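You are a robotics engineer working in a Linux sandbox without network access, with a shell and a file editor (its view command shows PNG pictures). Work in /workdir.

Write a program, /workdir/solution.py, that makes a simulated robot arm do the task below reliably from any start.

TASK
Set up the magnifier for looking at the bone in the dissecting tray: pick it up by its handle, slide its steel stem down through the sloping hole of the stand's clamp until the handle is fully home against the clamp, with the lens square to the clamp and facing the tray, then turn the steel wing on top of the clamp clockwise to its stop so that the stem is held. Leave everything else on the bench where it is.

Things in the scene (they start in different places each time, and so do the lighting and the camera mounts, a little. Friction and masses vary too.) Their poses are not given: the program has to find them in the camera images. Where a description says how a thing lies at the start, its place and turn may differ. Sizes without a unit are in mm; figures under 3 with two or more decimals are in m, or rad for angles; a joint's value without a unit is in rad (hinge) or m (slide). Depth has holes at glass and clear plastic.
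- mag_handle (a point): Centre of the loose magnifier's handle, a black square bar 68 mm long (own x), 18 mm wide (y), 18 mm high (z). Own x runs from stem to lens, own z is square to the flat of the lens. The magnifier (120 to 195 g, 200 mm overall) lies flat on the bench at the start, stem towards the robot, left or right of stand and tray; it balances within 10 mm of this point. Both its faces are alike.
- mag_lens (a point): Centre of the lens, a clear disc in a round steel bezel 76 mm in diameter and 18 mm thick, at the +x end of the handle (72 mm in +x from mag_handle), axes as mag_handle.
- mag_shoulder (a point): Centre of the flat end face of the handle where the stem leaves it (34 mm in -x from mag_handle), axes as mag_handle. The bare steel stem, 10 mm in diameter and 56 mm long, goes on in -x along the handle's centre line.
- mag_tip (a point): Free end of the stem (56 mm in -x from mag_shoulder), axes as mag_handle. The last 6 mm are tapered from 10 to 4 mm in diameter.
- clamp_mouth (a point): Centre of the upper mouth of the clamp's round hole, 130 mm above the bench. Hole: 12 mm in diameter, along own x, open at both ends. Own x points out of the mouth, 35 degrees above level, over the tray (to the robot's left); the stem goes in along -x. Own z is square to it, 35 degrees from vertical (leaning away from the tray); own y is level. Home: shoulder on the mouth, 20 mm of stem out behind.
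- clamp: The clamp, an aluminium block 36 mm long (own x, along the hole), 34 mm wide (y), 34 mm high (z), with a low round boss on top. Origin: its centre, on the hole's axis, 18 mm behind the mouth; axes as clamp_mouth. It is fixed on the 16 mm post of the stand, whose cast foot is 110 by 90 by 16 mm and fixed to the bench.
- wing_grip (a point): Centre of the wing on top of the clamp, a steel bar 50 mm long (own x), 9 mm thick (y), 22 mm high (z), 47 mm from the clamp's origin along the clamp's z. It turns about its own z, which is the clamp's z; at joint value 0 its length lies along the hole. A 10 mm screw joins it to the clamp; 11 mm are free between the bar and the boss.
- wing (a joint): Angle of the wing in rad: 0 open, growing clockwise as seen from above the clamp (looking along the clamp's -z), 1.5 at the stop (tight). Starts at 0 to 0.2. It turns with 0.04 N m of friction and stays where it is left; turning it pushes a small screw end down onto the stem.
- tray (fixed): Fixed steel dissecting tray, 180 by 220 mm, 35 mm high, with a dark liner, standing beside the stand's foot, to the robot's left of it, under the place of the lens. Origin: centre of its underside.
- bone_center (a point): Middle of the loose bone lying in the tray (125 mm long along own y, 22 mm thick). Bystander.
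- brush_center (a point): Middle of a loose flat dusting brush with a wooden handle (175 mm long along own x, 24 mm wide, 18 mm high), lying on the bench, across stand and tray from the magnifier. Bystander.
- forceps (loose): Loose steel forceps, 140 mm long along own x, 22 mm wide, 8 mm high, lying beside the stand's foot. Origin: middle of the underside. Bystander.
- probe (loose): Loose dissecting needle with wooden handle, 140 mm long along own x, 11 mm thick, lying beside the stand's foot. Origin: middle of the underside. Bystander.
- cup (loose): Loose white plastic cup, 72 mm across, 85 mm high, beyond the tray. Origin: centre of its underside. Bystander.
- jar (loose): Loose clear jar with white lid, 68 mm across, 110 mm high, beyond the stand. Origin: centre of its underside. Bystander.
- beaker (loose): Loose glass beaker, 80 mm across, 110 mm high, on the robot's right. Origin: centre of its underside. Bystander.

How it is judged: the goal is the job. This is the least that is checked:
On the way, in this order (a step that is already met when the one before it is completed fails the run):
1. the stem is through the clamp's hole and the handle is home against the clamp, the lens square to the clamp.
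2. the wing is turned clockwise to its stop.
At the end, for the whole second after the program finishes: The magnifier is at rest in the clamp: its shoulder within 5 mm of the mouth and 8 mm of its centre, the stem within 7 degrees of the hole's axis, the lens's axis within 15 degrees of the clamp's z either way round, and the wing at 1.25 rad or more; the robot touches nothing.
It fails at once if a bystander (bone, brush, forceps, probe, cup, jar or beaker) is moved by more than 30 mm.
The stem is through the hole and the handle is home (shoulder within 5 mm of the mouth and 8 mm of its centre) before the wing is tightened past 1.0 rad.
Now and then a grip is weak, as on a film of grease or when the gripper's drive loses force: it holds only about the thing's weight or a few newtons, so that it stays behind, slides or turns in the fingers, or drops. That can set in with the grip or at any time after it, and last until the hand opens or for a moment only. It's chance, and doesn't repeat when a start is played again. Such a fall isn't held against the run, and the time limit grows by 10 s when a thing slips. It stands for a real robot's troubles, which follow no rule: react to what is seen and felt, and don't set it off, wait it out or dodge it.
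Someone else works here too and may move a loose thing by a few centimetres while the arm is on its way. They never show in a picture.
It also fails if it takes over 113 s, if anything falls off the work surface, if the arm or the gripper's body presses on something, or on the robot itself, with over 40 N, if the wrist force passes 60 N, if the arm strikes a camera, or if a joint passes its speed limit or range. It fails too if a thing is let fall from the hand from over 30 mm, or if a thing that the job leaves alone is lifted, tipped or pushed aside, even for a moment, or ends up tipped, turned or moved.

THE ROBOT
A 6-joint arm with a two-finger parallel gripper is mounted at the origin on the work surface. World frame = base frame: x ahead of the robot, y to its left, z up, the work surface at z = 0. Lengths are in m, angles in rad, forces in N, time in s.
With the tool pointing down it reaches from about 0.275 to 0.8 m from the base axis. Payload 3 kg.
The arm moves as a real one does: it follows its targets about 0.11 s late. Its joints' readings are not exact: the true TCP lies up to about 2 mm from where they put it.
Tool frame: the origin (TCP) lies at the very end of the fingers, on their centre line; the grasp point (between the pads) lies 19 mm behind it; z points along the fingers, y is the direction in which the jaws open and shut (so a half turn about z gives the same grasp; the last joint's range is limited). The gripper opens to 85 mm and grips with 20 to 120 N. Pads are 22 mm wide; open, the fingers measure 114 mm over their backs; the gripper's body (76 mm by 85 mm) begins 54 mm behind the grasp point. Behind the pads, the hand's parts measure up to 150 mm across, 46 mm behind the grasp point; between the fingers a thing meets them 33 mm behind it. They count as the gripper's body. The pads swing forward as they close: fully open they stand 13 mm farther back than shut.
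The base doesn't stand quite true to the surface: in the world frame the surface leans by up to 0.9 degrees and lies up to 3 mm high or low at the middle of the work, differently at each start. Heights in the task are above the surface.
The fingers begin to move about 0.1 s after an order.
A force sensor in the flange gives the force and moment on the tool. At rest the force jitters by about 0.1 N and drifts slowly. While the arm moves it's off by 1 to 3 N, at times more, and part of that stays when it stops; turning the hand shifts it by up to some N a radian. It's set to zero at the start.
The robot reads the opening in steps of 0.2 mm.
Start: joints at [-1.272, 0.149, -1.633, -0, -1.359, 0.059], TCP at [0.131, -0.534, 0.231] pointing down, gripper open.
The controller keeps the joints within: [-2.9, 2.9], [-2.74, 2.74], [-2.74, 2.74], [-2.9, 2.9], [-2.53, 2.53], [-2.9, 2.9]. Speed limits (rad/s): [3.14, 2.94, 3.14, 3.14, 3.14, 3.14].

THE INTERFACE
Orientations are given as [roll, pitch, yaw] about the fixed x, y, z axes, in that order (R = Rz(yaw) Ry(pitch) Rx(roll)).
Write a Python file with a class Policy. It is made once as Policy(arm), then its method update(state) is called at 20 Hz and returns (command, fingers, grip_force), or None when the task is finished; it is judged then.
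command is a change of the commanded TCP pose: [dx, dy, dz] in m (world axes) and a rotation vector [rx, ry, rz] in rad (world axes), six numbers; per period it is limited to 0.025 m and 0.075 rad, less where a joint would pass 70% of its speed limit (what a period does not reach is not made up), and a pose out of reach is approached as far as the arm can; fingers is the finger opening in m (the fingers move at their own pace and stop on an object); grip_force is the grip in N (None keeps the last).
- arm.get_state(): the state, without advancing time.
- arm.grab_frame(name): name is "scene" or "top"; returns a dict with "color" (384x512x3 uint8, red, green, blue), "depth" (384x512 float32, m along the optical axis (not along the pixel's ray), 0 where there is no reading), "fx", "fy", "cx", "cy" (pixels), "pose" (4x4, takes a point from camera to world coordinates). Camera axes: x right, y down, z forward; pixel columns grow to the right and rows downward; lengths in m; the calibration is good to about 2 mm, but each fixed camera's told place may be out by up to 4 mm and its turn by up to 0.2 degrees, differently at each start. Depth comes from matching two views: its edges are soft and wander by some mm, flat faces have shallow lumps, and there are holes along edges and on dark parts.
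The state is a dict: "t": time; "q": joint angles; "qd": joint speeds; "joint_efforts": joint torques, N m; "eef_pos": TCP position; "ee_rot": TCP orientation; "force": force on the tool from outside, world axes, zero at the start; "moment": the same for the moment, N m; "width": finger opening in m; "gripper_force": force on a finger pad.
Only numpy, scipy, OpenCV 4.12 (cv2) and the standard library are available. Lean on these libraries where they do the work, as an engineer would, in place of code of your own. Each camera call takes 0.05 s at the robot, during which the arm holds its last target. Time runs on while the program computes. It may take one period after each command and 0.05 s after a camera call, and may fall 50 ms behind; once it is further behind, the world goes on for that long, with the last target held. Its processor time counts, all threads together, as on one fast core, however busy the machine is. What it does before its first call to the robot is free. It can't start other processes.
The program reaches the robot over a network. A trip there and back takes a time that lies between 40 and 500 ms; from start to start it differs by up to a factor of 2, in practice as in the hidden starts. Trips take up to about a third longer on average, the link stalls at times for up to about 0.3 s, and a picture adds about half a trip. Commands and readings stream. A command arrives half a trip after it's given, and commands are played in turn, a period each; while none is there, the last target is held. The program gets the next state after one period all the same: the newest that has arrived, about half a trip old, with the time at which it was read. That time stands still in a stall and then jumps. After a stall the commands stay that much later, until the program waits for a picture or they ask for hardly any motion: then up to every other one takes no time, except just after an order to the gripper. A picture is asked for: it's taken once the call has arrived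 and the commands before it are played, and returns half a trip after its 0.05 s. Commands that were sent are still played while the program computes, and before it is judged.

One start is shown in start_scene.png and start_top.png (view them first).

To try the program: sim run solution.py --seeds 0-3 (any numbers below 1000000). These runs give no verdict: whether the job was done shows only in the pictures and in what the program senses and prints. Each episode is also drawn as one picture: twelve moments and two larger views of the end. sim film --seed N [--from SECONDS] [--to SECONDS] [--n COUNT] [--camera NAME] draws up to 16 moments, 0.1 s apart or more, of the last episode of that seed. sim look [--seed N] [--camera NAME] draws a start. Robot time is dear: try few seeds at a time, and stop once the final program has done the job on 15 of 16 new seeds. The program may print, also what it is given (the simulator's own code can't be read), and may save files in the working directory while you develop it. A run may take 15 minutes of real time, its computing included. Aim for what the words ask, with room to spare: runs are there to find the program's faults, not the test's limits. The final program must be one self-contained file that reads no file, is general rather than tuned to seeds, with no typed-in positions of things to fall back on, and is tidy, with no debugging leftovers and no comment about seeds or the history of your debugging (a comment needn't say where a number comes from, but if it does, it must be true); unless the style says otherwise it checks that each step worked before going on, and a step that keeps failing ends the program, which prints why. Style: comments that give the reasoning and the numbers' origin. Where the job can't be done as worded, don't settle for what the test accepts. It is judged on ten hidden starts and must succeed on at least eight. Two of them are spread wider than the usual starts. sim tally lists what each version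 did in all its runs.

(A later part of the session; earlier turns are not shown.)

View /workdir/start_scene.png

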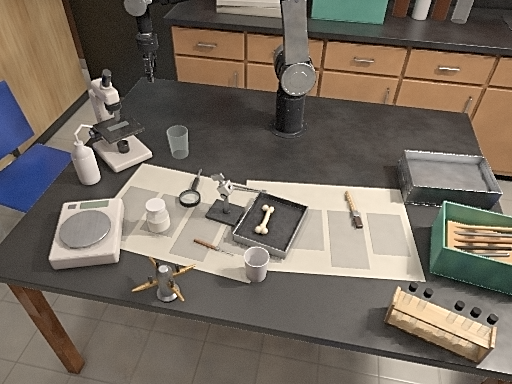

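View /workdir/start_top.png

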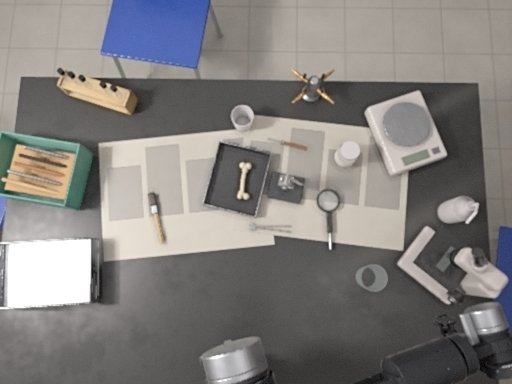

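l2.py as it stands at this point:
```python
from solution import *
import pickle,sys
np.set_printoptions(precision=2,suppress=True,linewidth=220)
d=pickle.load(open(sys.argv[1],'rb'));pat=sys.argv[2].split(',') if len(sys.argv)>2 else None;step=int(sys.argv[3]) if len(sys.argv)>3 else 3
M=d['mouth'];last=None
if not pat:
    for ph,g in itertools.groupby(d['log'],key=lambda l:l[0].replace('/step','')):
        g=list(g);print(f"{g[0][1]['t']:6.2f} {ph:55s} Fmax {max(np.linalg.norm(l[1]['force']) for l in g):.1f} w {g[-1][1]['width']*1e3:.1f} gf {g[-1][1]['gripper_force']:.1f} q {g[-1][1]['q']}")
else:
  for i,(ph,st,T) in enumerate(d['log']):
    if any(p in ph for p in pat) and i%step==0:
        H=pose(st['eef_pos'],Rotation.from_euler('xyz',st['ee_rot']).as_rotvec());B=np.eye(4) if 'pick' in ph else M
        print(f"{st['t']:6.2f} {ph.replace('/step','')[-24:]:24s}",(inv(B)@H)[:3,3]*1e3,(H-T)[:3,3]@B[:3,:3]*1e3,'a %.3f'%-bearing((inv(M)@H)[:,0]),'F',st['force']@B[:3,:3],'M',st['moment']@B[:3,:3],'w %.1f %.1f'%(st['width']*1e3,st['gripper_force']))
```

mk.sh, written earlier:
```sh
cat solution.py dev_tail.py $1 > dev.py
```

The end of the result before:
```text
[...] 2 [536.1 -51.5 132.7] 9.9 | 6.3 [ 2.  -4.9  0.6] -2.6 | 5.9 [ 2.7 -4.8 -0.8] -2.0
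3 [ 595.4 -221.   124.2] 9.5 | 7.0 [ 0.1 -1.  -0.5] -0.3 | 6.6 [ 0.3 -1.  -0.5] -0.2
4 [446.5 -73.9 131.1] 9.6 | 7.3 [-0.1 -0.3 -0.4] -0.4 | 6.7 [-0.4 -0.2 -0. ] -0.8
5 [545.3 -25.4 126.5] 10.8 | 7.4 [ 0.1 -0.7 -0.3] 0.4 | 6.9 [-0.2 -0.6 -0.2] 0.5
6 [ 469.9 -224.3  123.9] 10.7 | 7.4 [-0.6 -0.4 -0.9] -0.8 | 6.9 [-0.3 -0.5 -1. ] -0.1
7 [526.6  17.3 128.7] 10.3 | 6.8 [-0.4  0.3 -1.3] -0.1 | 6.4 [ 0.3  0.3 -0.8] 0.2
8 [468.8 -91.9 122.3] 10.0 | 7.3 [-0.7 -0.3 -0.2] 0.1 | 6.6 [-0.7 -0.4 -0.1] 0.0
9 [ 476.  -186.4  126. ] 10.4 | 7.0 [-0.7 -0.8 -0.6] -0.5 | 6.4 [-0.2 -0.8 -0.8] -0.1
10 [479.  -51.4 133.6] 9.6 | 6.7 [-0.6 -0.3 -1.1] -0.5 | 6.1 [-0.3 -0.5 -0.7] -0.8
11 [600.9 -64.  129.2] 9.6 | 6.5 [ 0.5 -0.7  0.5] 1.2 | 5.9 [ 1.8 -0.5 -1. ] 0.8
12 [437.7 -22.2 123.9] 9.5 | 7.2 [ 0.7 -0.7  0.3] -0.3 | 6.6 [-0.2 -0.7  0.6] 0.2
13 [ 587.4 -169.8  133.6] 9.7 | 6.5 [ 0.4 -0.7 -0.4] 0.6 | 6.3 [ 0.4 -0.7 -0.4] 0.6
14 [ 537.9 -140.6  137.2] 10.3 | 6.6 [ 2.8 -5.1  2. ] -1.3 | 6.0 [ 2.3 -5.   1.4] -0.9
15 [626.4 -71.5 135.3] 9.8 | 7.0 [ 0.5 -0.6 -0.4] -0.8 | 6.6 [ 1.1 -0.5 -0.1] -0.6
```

```bash
cd /workdir; mkdir -p old; mv logs/* old/; sh mk.sh; sim run dev.py --seeds 4,6,8,9,10,11 | grep -v drawn
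```

```text
seed 4: ran (59.6 s, 0.59 s of it while the program computed)
  peaks (forces smoothed over 0.04 s; joint_speed as a share of its limit): {'wrist_N': 25.27, 'joint_speed': 0.45}
  printed:
       hold slide [-3.9 -0.   1.6] droop -0.0 offset [-4.7  1.2  3.8] skew -0.5 bench [466.5 215.1   3.5]
       push t=41.5 depth 56.8 True off-axis [-0.1  0.2] Fmin [-0.7 -1.4 -1.3] Fmax [20.2  0.4  7.4]
       seat lens [105.9  -0.3  -7.2] gap 0.0 roll 1.1 droop 2.3
     56.6 s: the wing's stop was felt at 1.53 rad
       seat lens [107.2  -0.2  -4.3] gap 1.3 roll 0.3 droop 1.0
     58.0 s: done: shoulder 1.3 mm from the mouth, lens 0.3 degrees from square
    /workdir/logs/r319357_22464.pkl
seed 6: ran (57.37 s, 0.59 s of it while the program computed)
  peaks (forces smoothed over 0.04 s; joint_speed as a share of its limit): {'wrist_N': 31.56, 'joint_speed': 0.26}
  printed:
       hold slide [2.1 0.  1. ] droop -0.0 offset [-2.3  0.4  0.9] skew 0.9 bench [ 545.7 -237.7    2.4]
       push t=39.6 depth 56.1 True off-axis [1.2 0.6] Fmin [-1.1 -1.3 -1.1] Fmax [21.7  6.8  4.6]
       seat lens [106.   -0.2  -7.5] gap 0.2 roll -0.2 droop 3.3
     54.4 s: the wing's stop was felt at 1.53 rad
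       seat lens [106.7   0.1  -4.8] gap 0.7 roll -0.3 droop 1.8
     55.8 s: done: shoulder 0.7 mm from the mouth, lens -0.3 degrees from square
    /workdir/logs/r301082_22463.pkl
seed 8: ran (69.49 s, 0.79 s of it while the program computed)
  peaks (forces smoothed over 0.04 s; joint_speed as a share of its limit): {'wrist_N': 27.61, 'joint_speed': 0.43}; upsets: ['magnifier was moved 16 mm at 6.0 s']
  printed:
      8.6 s: the magnifier has been moved
       hold slide [-0.6  0.  -1.4] droop 0.0 offset [-2.1  0.  -9.1] skew -0.3 bench [549.2 238.9  -0.2]
       push t=51.6 depth 54.2 True off-axis [-0.4  0.4] Fmin [-1.1 -1.  -1.1] Fmax [22.3  5.6  6.3]
       seat lens [107.7  -1.   -6.7] gap 1.9 roll -1.6 droop 3.9
     66.6 s: the wing's stop was felt at 1.54 rad
       seat lens [107.7   0.   -4.4] gap 1.8 roll -1.5 droop 2.3
     67.9 s: done: shoulder 1.8 mm from the mouth, lens -1.5 degrees from square
    /workdir/logs/r296707_22471.pkl
seed 9: ran (62.27 s, 0.88 s of it while the program computed)
  peaks (forces smoothed over 0.04 s; joint_speed as a share of its limit): {'wrist_N': 31.87, 'joint_speed': 0.27}; upsets: ['magnifier was moved 22 mm at 4.4 s']
  printed:
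      6.6 s: the magnifier has been moved
       hold slide [-1.7  0.   2.8] droop -0.0 offset [ 1.5 -0.   3.5] skew -0.8 bench [ 428.6 -397.9    2.9]
       push t=47.0 depth 56.7 True off-axis [-0.1  1. ] Fmin [-0.2 -2.2 -0.8] Fmax [14.6  0.6  4.7]
       seat lens [105.5   0.4  -7.8] gap -0.4 roll 0.1 droop 2.1
     59.8 s: the wing's stop was felt at 1.48 rad
       seat lens [105.7   0.7  -5. ] gap -0.3 roll 0.6 droop 1.3
     60.8 s: done: shoulder -0.3 mm from the mouth, lens 0.6 degrees from square
    /workdir/logs/r317307_22465.pkl
seed 10: ran (72.36 s, 0.69 s of it while the program computed)
  peaks (forces smoothed over 0.04 s; joint_speed as a share of its limit): {'wrist_N': 28.22, 'joint_speed': 0.43}
  printed:
       hold slide [-3.4 -0.   2.2] droop -0.0 offset [-3.7  0.8 -4.6] skew -0.8 bench [526.8 265.8   3.9]
       push t=40.2 depth 55.4 True off-axis [-1.   0.8] Fmin [-1.  -6.  -0.6] Fmax [19.6  6.2  5.8]
       seat lens [109.1   1.4  -5.9] gap 3.3 roll 2.5 droop 3.2
     45.2 s: not home yet: shoulder 3.3 mm from the mouth, lens 2.5 degrees from square
       push t=55.1 depth 52.2 True off-axis [ 0.1 -2.4] Fmin [-0.1 -0.9 -0.3] Fmax [12.7  2.6  2.3]
       seat lens [107.6  -0.1  -7.3] gap 1.8 roll -0.5 droop 3.5
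     69.6 s: the wing's stop was felt at 1.53 rad
       seat lens [106.9  -0.4  -5. ] gap 1.0 roll -1.7 droop 1.7
     70.8 s: done: shoulder 1.0 mm from the mouth, lens -1.7 degrees from square
    /workdir/logs/r300256_22545.pkl
seed 11: ran (59.57 s, 0.65 s of it while the program computed)
  peaks (forces smoothed over 0.04 s; joint_speed as a share of its limit): {'wrist_N': 30.12, 'joint_speed': 0.32}
  printed:
       hold slide [-4.1  0.  -0.9] droop -0.0 offset [-3.8  0.9 -4.1] skew 2.3 bench [510.5 369.1  -4.8]
       push t=42.7 depth 55.7 True off-axis [-0.7  0.5] Fmin [-1.  -3.2 -1. ] Fmax [18.3  3.3  5.6]
       seat lens [106.4  -0.6  -7.1] gap 0.6 roll -2.1 droop 3.5
     56.9 s: the wing's stop was felt at 1.53 rad
       seat lens [106.5   0.4  -4.6] gap 0.6 roll -1.5 droop 1.6
     58.0 s: done: shoulder 0.6 mm from the mouth, lens -1.5 degrees from square
    /workdir/logs/r292525_22524.pkl
6 run
```

```bash
cd /workdir; cat > fault.py <<'E'
_Q=Policy
class Policy(_Q):
    n=0; done=False; active=False
    def fault(s,out):
        c,w,f=out; ph=s.ph
        kind,at=FAULTS[int(s.arm.fr[0][1]["pose"][0,3]*1e6)%len(FAULTS)]
        trig={'carry':'insert/travel' in ph,'show':'insert/go' in ph,'push':'insert/push' in ph,'wing':'turn_wing' in ph}[at[0]]
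        if not s.done and not s.active and trig:
            s.n+=1
            if s.n>=at[1]*20: s.active=True; s.k=0; print(f'   FAULT {kind} {at} t={s.state["t"]:.1f}')
        if s.active:
            s.k+=1
            if '/open' in ph or (kind=='drop' and s.k>10) or (kind=='blip' and s.k>4): s.active=False; s.done=True
            else: w={'drop':.03,'blip':.0181,'weak':.0179,'loose':.0185,'pry':.03}[kind]
        return c,w,f
E
run(){ n=$1; (cat solution.py dev_tail.py; echo "FAULTS=[$2]"; cat fault.py) > fault_$n.py; sim run fault_$n.py --seeds $3; }
run a "('drop',('carry',2.6))" 12,13; run b "('drop',('show',0.3))" 14,15; run c "('weak',('carry',2.5))" 16; run d "('loose',('push',6.0))" 17
```

```text
seed 12: ran (86.79 s, 0.73 s of it while the program computed)
  peaks (forces smoothed over 0.04 s; joint_speed as a share of its limit): {'wrist_N': 30.87, 'joint_speed': 0.55}
  printed:
       FAULT drop ('carry', 2.6) t=24.4
     25.3 s: the grip is weak
     25.7 s: the hand is empty
       hold slide [0.4 0.  5.7] droop -0.0 offset [-1.9  0.5 -4.6] skew 1.6 bench [ 569.  -210.6    2.8]
       push t=68.1 depth 56.1 True off-axis [ 0.9 -0.2] Fmin [-1.2 -0.6 -2.8] Fmax [14.4  6.5  2.4]
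       seat lens [106.5   2.1  -7.1] gap 0.8 roll 2.4 droop 4.1
     83.7 s: the wing's stop was felt at 1.52 rad
       seat lens [105.6   0.9  -5.9] gap -0.4 roll -1.0 droop 1.8
     85.2 s: done: shoulder -0.4 mm from the mouth, lens -1.0 degrees from square
    /workdir/logs/r283659_22656.pkl
seed 13: stopped at 113.01 s: out of time (113.01 s, 2.02 s of it while the program computed)
  peaks (forces smoothed over 0.04 s; joint_speed as a share of its limit): {'wrist_N': 23.94, 'joint_speed': 0.26}; upsets: ['magnifier was moved 32 mm at 4.3 s']
  printed:
      7.2 s: the magnifier has been moved
       FAULT drop ('carry', 2.6) t=32.8
     33.6 s: the grip is weak
     34.0 s: the hand is empty
       hold slide [-3.2  0.   3.5] droop -0.0 offset [ 3.6 -0.9  4.6] skew 0.8 bench [ 401.6 -338.4    0.8]
       push t=71.6 depth 2.0 True off-axis [-0.6  0.9] Fmin [-1.1 -1.5 -0.3] Fmax [10.8  0.1  2.1]
     71.6 s: the stem is stopped 2.0 mm in
       hold slide [-2.9  0.   3.3] droop -0.0 offset [ 3.7 -0.9  4.6] skew 1.1 bench [ 401.6 -338.4    0.8]
       push t=80.0 depth 1.8 True off-axis [-0.2 -4.6] Fmin [-0.7 -1.1 -0.4] Fmax [11.9  1.1  2.2]
     80.0 s: the stem is stopped 1.8 mm in
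       hold slide [-3.9  0.   2.7] droop -0.0 offset [ 3.1 -0.8  4.6] skew 0.5 bench [ 401.6 -338.4    0.8]
       push t=88.0 depth 0.7 True off-axis [-0.4  5.4] Fmin [-0.9 -0.9 -1.3] Fmax [12.8  0.8  2. ]
     88.0 s: the stem is stopped 0.7 mm in
       hold slide [-3.7  0.   3. ] droop -0.0 offset [ 3.  -0.8  4.6] skew 0.6 bench [ 401.6 -338.4    0.8]
       push t=96.3 depth 0.9 True off-axis [3.7 3.5] Fmin [-0.8 -1.4 -0.5] Fmax [9.4 1.4 1. ]
     96.3 s: the stem is stopped 0.9 mm in
       hold slide [-3.5  0.   3.1] droop -0.1 offset [ 3.  -0.8  4.7] skew 0.5 bench [ 401.6 -338.4    0.8]
       push t=112.7 depth 56.4 True off-axis [-4.3 -1. ] Fmin [-0.6 -2.4 -0.4] Fmax [13.2  2.6  4.8]
seed 12 drawn, picture: /workdir/pics/film_35_12.png
seed 13 drawn, picture: /workdir/pics/film_35_13.png
2 run
seed 14: ran (70.71 s, 0.98 s of it while the program computed)
  peaks (forces smoothed over 0.04 s; joint_speed as a share of its limit): {'wrist_N': 21.73, 'joint_speed': 0.43}
  printed:
     21.4 s: the grip is weak
       hold slide [-6.1  0.   3.5] droop -0.0 offset [-0.6  0.  -1.3] skew -0.3 bench [555.4 242.4  -1.5]
       FAULT drop ('show', 0.3) t=55.1
     55.9 s: the grip is weak
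     56.4 s: the hand is empty
     68.9 s: giving up: the magnifier is not to be seen
    /workdir/logs/r308116_22743.pkl
seed 15: ran (89.99 s, 1.15 s of it while the program computed)
  peaks (forces smoothed over 0.04 s; joint_speed as a share of its limit): {'wrist_N': 24.72, 'joint_speed': 0.68}
  printed:
       hold slide [-3.1  0.   2. ] droop -0.0 offset [-1.6  0.5 -3.3] skew -1.5 bench [409.2 332.6   1.6]
       FAULT drop ('show', 0.3) t=29.1
     29.9 s: the grip is weak
     30.3 s: the hand is empty
       hold slide [ 0.6 -0.   1.5] droop -0.0 offset [-3.7  1.1 -3.1] skew -1.6 bench [409.2 332.6   1.6]
       push t=72.4 depth 55.1 True off-axis [1.2 1.6] Fmin [-0.4 -2.6 -1.2] Fmax [23.4  8.   4.9]
       seat lens [107.2  -0.2  -8. ] gap 1.5 roll -0.9 droop 3.9
     87.1 s: the wing's stop was felt at 1.53 rad
       seat lens [107.7  -0.7  -5. ] gap 1.7 roll -0.1 droop 1.4
     88.4 s: done: shoulder 1.7 mm from the mouth, lens -0.1 degrees from square
    /workdir/logs/r313413_22768.pkl
seed 14 drawn, picture: /workdir/pics/film_37_14.png
seed 15 drawn, picture: /workdir/pics/film_37_15.png
2 run
seed 16: ran (98.35 s, 0.72 s of it while the program computed)
  peaks (forces smoothed over 0.04 s; joint_speed as a share of its limit): {'wrist_N': 26.13, 'joint_speed': 0.24}; upsets: ['magnifier was moved 20 mm at 4.3 s']
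  printed:
      6.9 s: the magnifier has been moved
       FAULT weak ('carry', 2.5) t=30.9
     31.6 s: the grip is weak
       hold slide [-5.1  0.   0.5] droop -0.0 offset [-3.6  0.6 -9.9] skew -2.8 bench [ 434.5 -222.6    4.5]
       push t=81.9 depth 55.2 True off-axis [-0.2  0.6] Fmin [-1.  -1.4 -1.1] Fmax [18.2  1.   6.3]
       seat lens [106.7  -0.3  -7.7] gap 0.9 roll -1.9 droop 3.8
     95.7 s: the wing's stop was felt at 1.54 rad
       seat lens [107.2   0.4  -5.2] gap 1.3 roll -1.3 droop 2.1
     96.8 s: done: shoulder 1.3 mm from the mouth, lens -1.3 degrees from square
    /workdir/logs/r280559_22852.pkl
seed 16 drawn, picture: /workdir/pics/film_38_16.png
1 run
seed 17: ran (91.72 s, 0.75 s of it while the program computed)
  peaks (forces smoothed over 0.04 s; joint_speed as a share of its limit): {'wrist_N': 26.23, 'joint_speed': 0.42}
  printed:
       hold slide [-6.2  0.   1.5] droop -0.0 offset [-5.8  0.9 -6.9] skew 1.3 bench [572.7 186.    3.9]
       FAULT loose ('push', 6.0) t=34.4
       push t=41.7 depth 62.9 False off-axis [-0.   0.6] Fmin [-1.2 -1.6 -0.3] Fmax [2.  0.8 2.9]
       seat lens [115.7  -1.1  -7.4] gap 10.0 roll 0.3 droop 4.1
       seat lens [115.6  -0.6  -7.1] gap 9.8 roll -0.3 droop 3.5
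     47.7 s: not home yet: shoulder 9.8 mm from the mouth, lens -0.3 degrees from square
       push t=57.2 depth 48.6 True off-axis [ 0.2 -3. ] Fmin [-0.2 -0.9 -0.4] Fmax [8.9 1.8 2.2]
       seat lens [112.4  -1.   -7.1] gap 6.6 roll 0.9 droop 3.4
     62.0 s: not home yet: shoulder 6.6 mm from the mouth, lens 0.9 degrees from square
       push t=74.0 depth 51.9 True off-axis [ 0.1 -2.8] Fmin [-0.1 -0.9 -0.8] Fmax [8.4 2.  2.3]
       seat lens [108.3  -0.4  -6.9] gap 2.6 roll 1.1 droop 4.1
     88.0 s: the wing's stop was felt at 1.54 rad
       seat lens [109.1  -0.1  -3.8] gap 3.2 roll 0.8 droop 2.1
       seat lens [106.6  -0.8  -6.9] gap 0.6 roll 1.0 droop 2.0
     90.2 s: done: shoulder 0.6 mm from the mouth, lens 1.0 degrees from square
    /workdir/logs/r289272_22951.pkl
seed 17 drawn, picture: /workdir/pics/film_39_17.png
1 run
```

View /workdir/pics/film_37_14.png

View /workdir/pics/film_35_13.png

```bash
cd /workdir; python3 l2.py logs/r289272_22951.pkl push_again 4 | sed -n 16,50p;  python3 l2.py logs/r280559_22852.pkl | sed -n 12,45p
```

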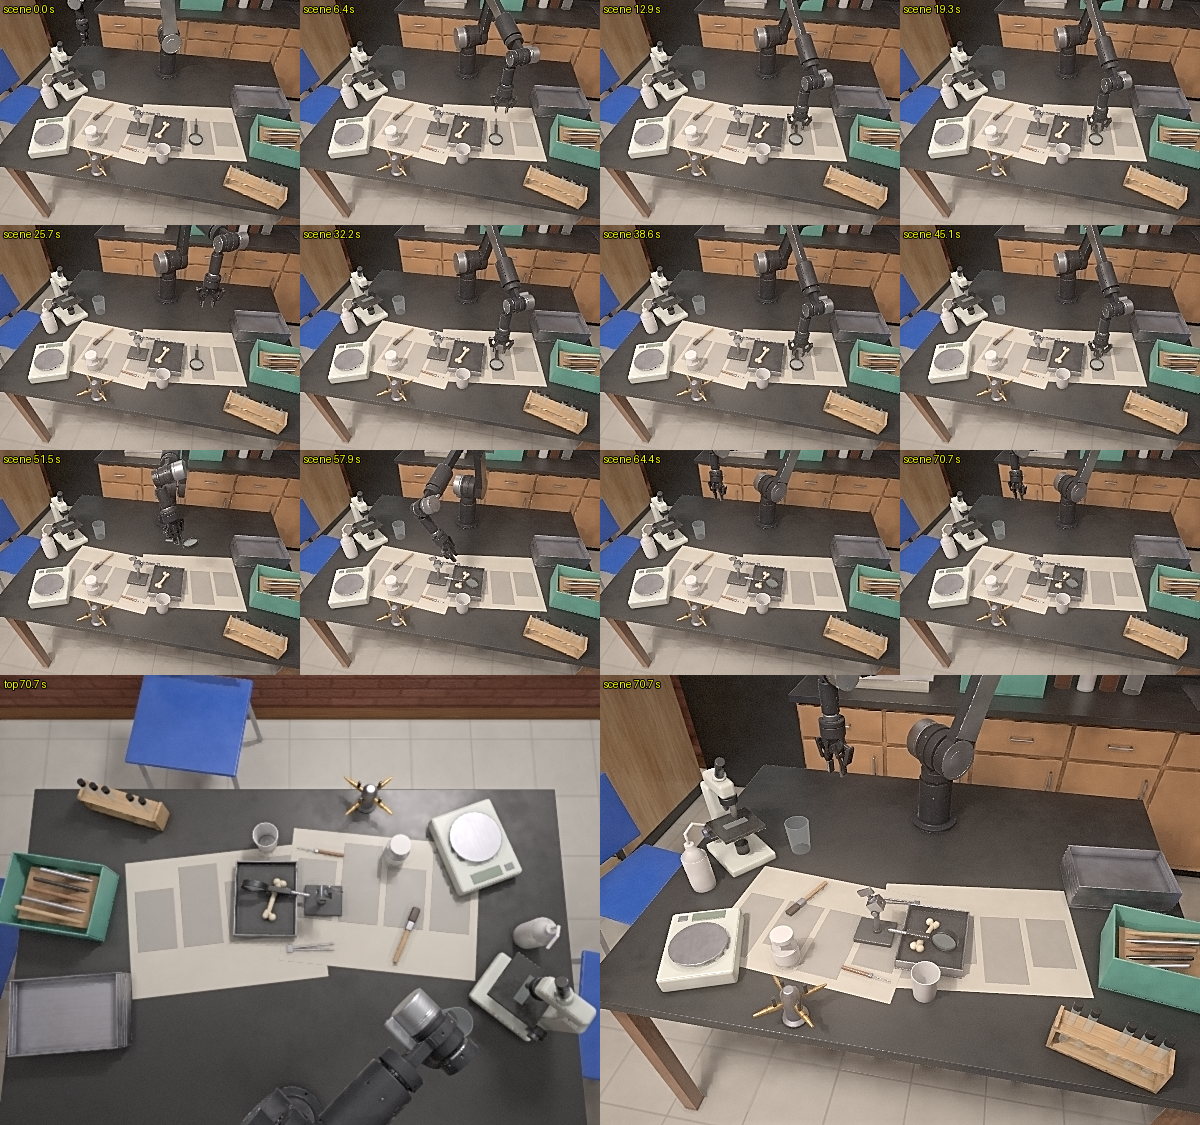

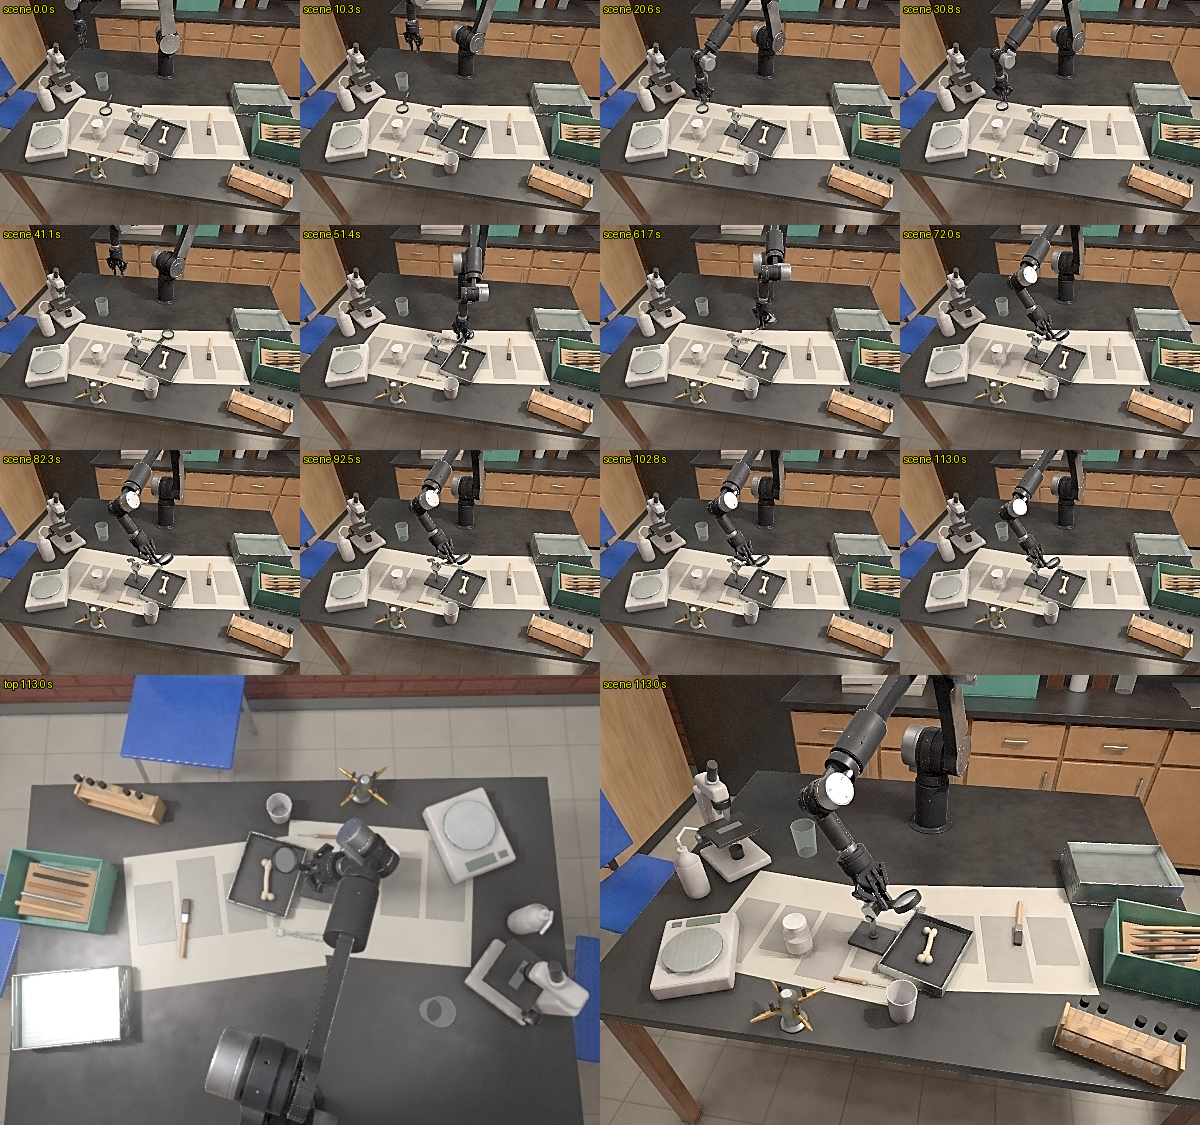

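```text
 50.77 mount/push_again/descend [50.71 -0.08 12.16] [ 0.41 -0.08  5.31] a -0.000 F [-1.95 -0.9   1.38] M [-0.02  0.28 -0.07] w 42.0 0.0
 50.98 mount/push_again/descend [50.59 -0.09 10.18] [ 0.41 -0.09  5.32] a -0.000 F [-2.19 -1.14  1.06] M [ 0.02  0.28 -0.07] w 42.0 0.0
 51.17 mount/push_again/descend [50.47 -0.09  8.19] [ 0.41 -0.09  5.33] a -0.000 F [-2.06 -0.85  1.1 ] M [-0.02  0.28 -0.08] w 42.0 0.0
 51.38 mount/push_again/descend [50.35 -0.09  6.19] [ 0.41 -0.09  5.33] a -0.000 F [-1.66 -0.22  0.99] M [-0.02  0.29 -0.06] w 42.0 0.0
 51.58 mount/push_again/descend [50.23 -0.09  4.19] [ 0.41 -0.09  5.33] a -0.000 F [-1.15 -1.21  0.49] M [ 0.05  0.31 -0.04] w 42.0 0.0
 51.77 mount/push_again/descend [50.11 -0.09  2.2 ] [ 0.41 -0.09  5.33] a -0.000 F [-1.79 -0.26  0.88] M [-0.01  0.28 -0.06] w 42.0 0.0
 51.98 mount/push_again/descend [49.99 -0.09  0.2 ] [ 0.41 -0.09  5.33] a -0.000 F [-1.84 -0.44  1.61] M [-0.02  0.29 -0.06] w 42.0 0.0
 52.17 mount/push_again/descend [49.87 -0.09 -1.79] [ 0.41 -0.09  5.33] a -0.000 F [-2.27 -0.4   1.04] M [-0.    0.27 -0.08] w 42.0 0.0
 52.38 mount/push_again/descend [49.75 -0.09 -3.79] [ 0.41 -0.09  5.33] a -0.000 F [-1.71 -1.01  0.94] M [ 0.    0.31 -0.06] w 42.0 0.0
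 52.58 mount/push_again/descend [49.62 -0.09 -5.79] [ 0.35 -0.09  4.33] a -0.000 F [-1.76 -0.43  1.22] M [-0.01  0.29 -0.06] w 42.0 0.0
 52.77 mount/push_again/descend [49.5  -0.09 -7.78] [ 0.23 -0.09  2.34] a -0.000 F [-1.57 -1.38  1.6 ] M [-0.    0.3  -0.05] w 42.0 0.0
 52.98 mount/push_again/descend [49.4  -0.05 -9.48] [ 0.12 -0.05  0.63] a 0.000 F [-2.7  -1.78  1.77] M [ 0.01  0.26 -0.09] w 42.0 0.0
 53.17 nt/push_again/close/wait [49.4  -0.06 -9.58] [ 0.12 -0.06  0.53] a -0.000 F [-2.32 -1.53  1.78] M [ 0.02  0.28 -0.07] w 42.0 0.0
 53.38 nt/push_again/close/wait [49.4  -0.07 -9.58] [ 0.12 -0.07  0.54] a -0.000 F [-2.36 -1.92  1.97] M [ 0.01  0.26 -0.07] w 42.0 0.0
 53.58 nt/push_again/close/wait [49.4  -0.07 -9.58] [ 0.12 -0.07  0.54] a -0.000 F [-2.47 -1.74  1.57] M [-0.01  0.27 -0.08] w 39.6 0.0
 53.77 nt/push_again/close/wait [49.37 -0.06 -9.56] [ 0.1  -0.06  0.56] a 0.000 F [-2.47 -0.68  4.12] M [ 0.2   0.47 -0.16] w 16.4 62.0
 53.98 nt/push_again/close/wait [49.38 -0.06 -9.55] [ 0.1  -0.06  0.56] a 0.000 F [-2.4  -0.5   4.16] M [ 0.21  0.48 -0.15] w 16.4 62.0
 54.17 mount/push_again/move    [49.38 -0.06 -9.55] [ 0.1  -0.06  0.41] a 0.000 F [-2.39 -0.45  4.05] M [ 0.2   0.49 -0.14] w 16.4 62.0
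 54.38 mount/push_again/move    [49.37 -0.06 -9.56] [ 0.1  -0.06 -0.34] a 0.000 F [-2.29 -0.4   4.3 ] M [ 0.19  0.49 -0.14] w 16.4 62.0
 54.58 mount/push_again/move    [49.37 -0.04 -9.56] [ 0.1  -0.04 -1.37] a -0.001 F [-2.46  0.31  4.3 ] M [ 0.31  0.47 -0.2 ] w 16.4 62.1
 54.77 mount/push_again/move    [ 49.51  -0.2  -10.74] [ 0.23 -0.2  -3.44] a -0.004 F [-4.09  3.55 25.41] M [ 0.92  1.58 -0.45] w 16.4 64.9
 54.98 mount/push_again/move    [ 49.82   0.03 -10.57] [ 0.54  0.03 -3.57] a -0.004 F [-4.52  2.07 21.65] M [ 0.48  1.67 -0.35] w 16.4 64.6
 55.17 mount/push_again/wait    [ 50.12   0.18 -10.26] [ 0.84  0.18 -3.26] a -0.003 F [-2.97  0.27 19.09] M [ 0.13  1.39 -0.23] w 16.4 64.3
 55.38 mount/push_again/wait    [50.18  0.26 -9.94] [ 0.9   0.26 -2.94] a -0.003 F [-2.48  0.75 19.45] M [ 0.13  1.33 -0.17] w 16.4 64.4
 55.58 mount/push_again/wait    [50.2   0.27 -9.88] [ 0.92  0.27 -2.88] a -0.004 F [-2.86  0.3  19.12] M [ 0.15  1.39 -0.16] w 16.4 64.3
 55.77 unt/push_again/push/push [50.19  0.27 -9.88] [ 1.82  0.27 -2.88] a -0.004 F [-2.78  0.56 19.22] M [ 0.15  1.41 -0.16] w 16.4 64.3
 55.98 unt/push_again/push/push [50.19  0.27 -9.88] [ 3.62  0.27 -2.88] a -0.004 F [-2.97  0.53 19.42] M [ 0.15  1.4  -0.15] w 16.4 64.3
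 56.17 unt/push_again/push/push [50.19  0.28 -9.88] [ 5.42  0.28 -2.88] a -0.004 F [-2.86  1.12 19.41] M [ 0.24  1.41 -0.19] w 16.4 64.3
 56.38 unt/push_again/push/push [ 49.86   0.26 -10.  ] [ 5.45  0.26 -3.  ] a -0.005 F [ 4.29 -0.02 19.34] M [ 0.23  0.19 -0.14] w 16.4 64.5
 56.58 unt/push_again/push/push [ 48.38   0.38 -10.14] [ 4.02  0.38 -3.14] a -0.004 F [ 5.39  1.16 20.92] M [ 0.37 -0.18 -0.22] w 16.4 64.7
 56.77 unt/push_again/push/push [ 47.48   0.24 -10.03] [ 3.12  0.24 -3.03] a -0.004 F [ 5.52  1.58 21.12] M [ 0.53 -0.18 -0.26] w 16.4 64.7
 56.98 unt/push_again/push/push [ 47.4    0.24 -10.02] [ 3.03  0.22 -3.03] a -0.004 F [ 5.96  1.92 20.92] M [ 0.53 -0.25 -0.26] w 16.4 64.7
 62.05 ush_again/travel/go/move [-17.94  -0.05  71.61] [-0.66 -0.05 -0.39] a 0.100 F [-0.86  0.21  1.08] M [-0.03  0.36 -0.03] w 42.0 0.0
 62.25 ush_again/travel/go/move [-17.94  -0.05  71.61] [-15.29  -0.03 -20.75] a 0.100 F [-1.05  0.1   0.62] M [-0.04  0.34 -0.05] w 42.0 0.0
 62.45 ush_again/travel/go/move [-17.95  -0.05  71.61] [-49.02  -0.   -60.62] a 0.100 F [-1.28  0.26  0.86] M [-0.03  0.35 -0.03] w 42.0 0.0
 24.73 mount/pick/go/wait                                      Fmax 4.4 w 42.0 gf 0.0 q [-0.4   0.26 -2.   -0.01 -0.88 -1.05]
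 25.28 mount/pick/close/wait                                   Fmax 13.3 w 16.4 gf 60.0 q [-0.4   0.26 -2.   -0.01 -0.88 -1.05]
 26.18 mount/pick/go/move                                      Fmax 5.6 w 16.4 gf 59.9 q [-0.4   0.25 -2.   -0.01 -0.9  -1.05]
 27.08 mount/pick/go/wait                                      Fmax 4.2 w 16.4 gf 59.9 q [-0.4   0.23 -1.99 -0.01 -0.92 -1.05]
 27.33 mount/insert/travel/go/move                             Fmax 5.5 w 17.9 gf 3.3 q [-0.18  0.12 -1.59  0.53 -1.45 -1.52]
 31.56 mount/recover/wait                                      Fmax 5.9 w 17.9 gf 3.3 q [-0.15  0.19 -1.58  0.61 -1.42 -1.63]
 31.86 mount/recover/put_back/travel/go/move                   Fmax 6.4 w 17.9 gf 3.3 q [-0.4   0.02 -1.88 -0.   -1.23 -1.05]
 34.81 mount/recover/put_back/travel/go/wait                   Fmax 5.1 w 17.9 gf 3.3 q [-0.4   0.09 -1.94 -0.01 -1.11 -1.05]
 35.61 mount/recover/put_back/descend                          Fmax 5.0 w 17.9 gf 3.3 q [-0.4   0.26 -2.   -0.01 -0.88 -1.05]
 41.36 mount/recover/open/wait                                 Fmax 4.4 w 35.0 gf 0.0 q [-0.4   0.26 -2.   -0.01 -0.88 -1.05]
 41.96 mount/recover/move                                      Fmax 4.6 w 42.0 gf 0.0 q [-0.4   0.24 -2.   -0.01 -0.91 -1.05]
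 42.76 mount/recover/travel/go/move                            Fmax 5.2 w 42.0 gf 0.0 q [-0.71 -0.34 -1.98 -0.   -1.49 -0.47]
 45.11 mount/recover/travel/go/wait                            Fmax 2.6 w 42.0 gf 0.0 q [-0.81 -0.39 -2.03  0.   -1.51 -0.36]
 45.81 mount/pick/travel/go/move                               Fmax 5.0 w 42.0 gf 0.0 q [-0.41  0.11 -1.96  0.   -1.08 -1.03]
 49.45 mount/pick/travel/go/wait                               Fmax 4.8 w 42.0 gf 0.0 q [-0.4   0.21 -2.   -0.01 -0.93 -1.03]
 50.25 mount/pick/descend                                      Fmax 6.4 w 42.0 gf 2.2 q [-0.4   0.27 -2.01 -0.01 -0.87 -1.03]
 58.92 mount/pick/go/move                                      Fmax 22.7 w 42.0 gf 0.0 q [-0.4   0.25 -2.01 -0.01 -0.88 -1.03]
 60.12 mount/pick/go/wait                                      Fmax 4.5 w 42.0 gf 0.0 q [-0.4   0.26 -2.01 -0.01 -0.88 -1.03]
 60.67 mount/pick/close/wait                                   Fmax 15.8 w 16.4 gf 61.8 q [-0.4   0.26 -2.01 -0.01 -0.88 -1.03]
 61.58 mount/pick/go/move                                      Fmax 15.3 w 16.4 gf 59.7 q [-0.4   0.25 -2.01 -0.01 -0.89 -1.03]
 62.48 mount/pick/go/wait                                      Fmax 4.9 w 16.4 gf 59.7 q [-0.4   0.22 -2.   -0.01 -0.92 -1.03]
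 62.77 mount/insert/travel/go/move                             Fmax 6.0 w 16.4 gf 59.8 q [-0.15  0.21 -1.6   0.62 -1.38 -1.65]
 67.40 mount/insert/travel/go/wait                             Fmax 6.8 w 16.4 gf 59.8 q [-0.19  0.25 -1.65  0.62 -1.34 -1.73]
 67.95 mount/insert/go/move                                    Fmax 5.5 w 16.4 gf 59.8 q [-0.21  0.24 -1.68  0.63 -1.3  -1.76]
 70.21 mount/insert/go/wait                                    Fmax 5.6 w 16.4 gf 59.8 q [-0.22  0.23 -1.7   0.64 -1.28 -1.77]
 70.41 mount/insert/push/push                                  Fmax 22.6 w 16.4 gf 60.5 q [-0.32  0.28 -1.72  0.64 -1.27 -1.89]
 81.91 mount/let_go                                            Fmax 23.7 w 20.1 gf 0.0 q [-0.32  0.28 -1.72  0.64 -1.27 -1.89]
 83.11 mount/let_go/open/wait                                  Fmax 6.1 w 31.6 gf 0.0 q [-0.32  0.28 -1.72  0.64 -1.27 -1.89]
 83.66 mount/let_go/go/move                                    Fmax 6.2 w 42.0 gf 0.0 q [-0.43  0.24 -1.65  0.6  -1.41 -1.87]
 85.21 mount/let_go/go/wait                                    Fmax 5.5 w 42.0 gf 0.0 q [-0.47  0.28 -1.65  0.59 -1.41 -1.86]
 85.56 tighten/go/move                                         Fmax 6.1 w 42.0 gf 0.0 q [-0.45  0.29 -1.66  0.59 -1.38 -1.87]
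 87.63 tighten/go/wait                                         Fmax 5.7 w 42.0 gf 0.0 q [-0.44  0.3  -1.68  0.6  -1.35 -1.87]
 87.93 tighten/close/wait                                      Fmax 25.2 w 8.4 gf 28.7 q [-0.44  0.3  -1.68  0.61 -1.35 -1.87]
 88.88 tighten/turn_wing                                       Fmax 25.1 w 14.1 gf 16.5 q [-0.44  0.3  -1.68  0.61 -1.35 -0.21]
```

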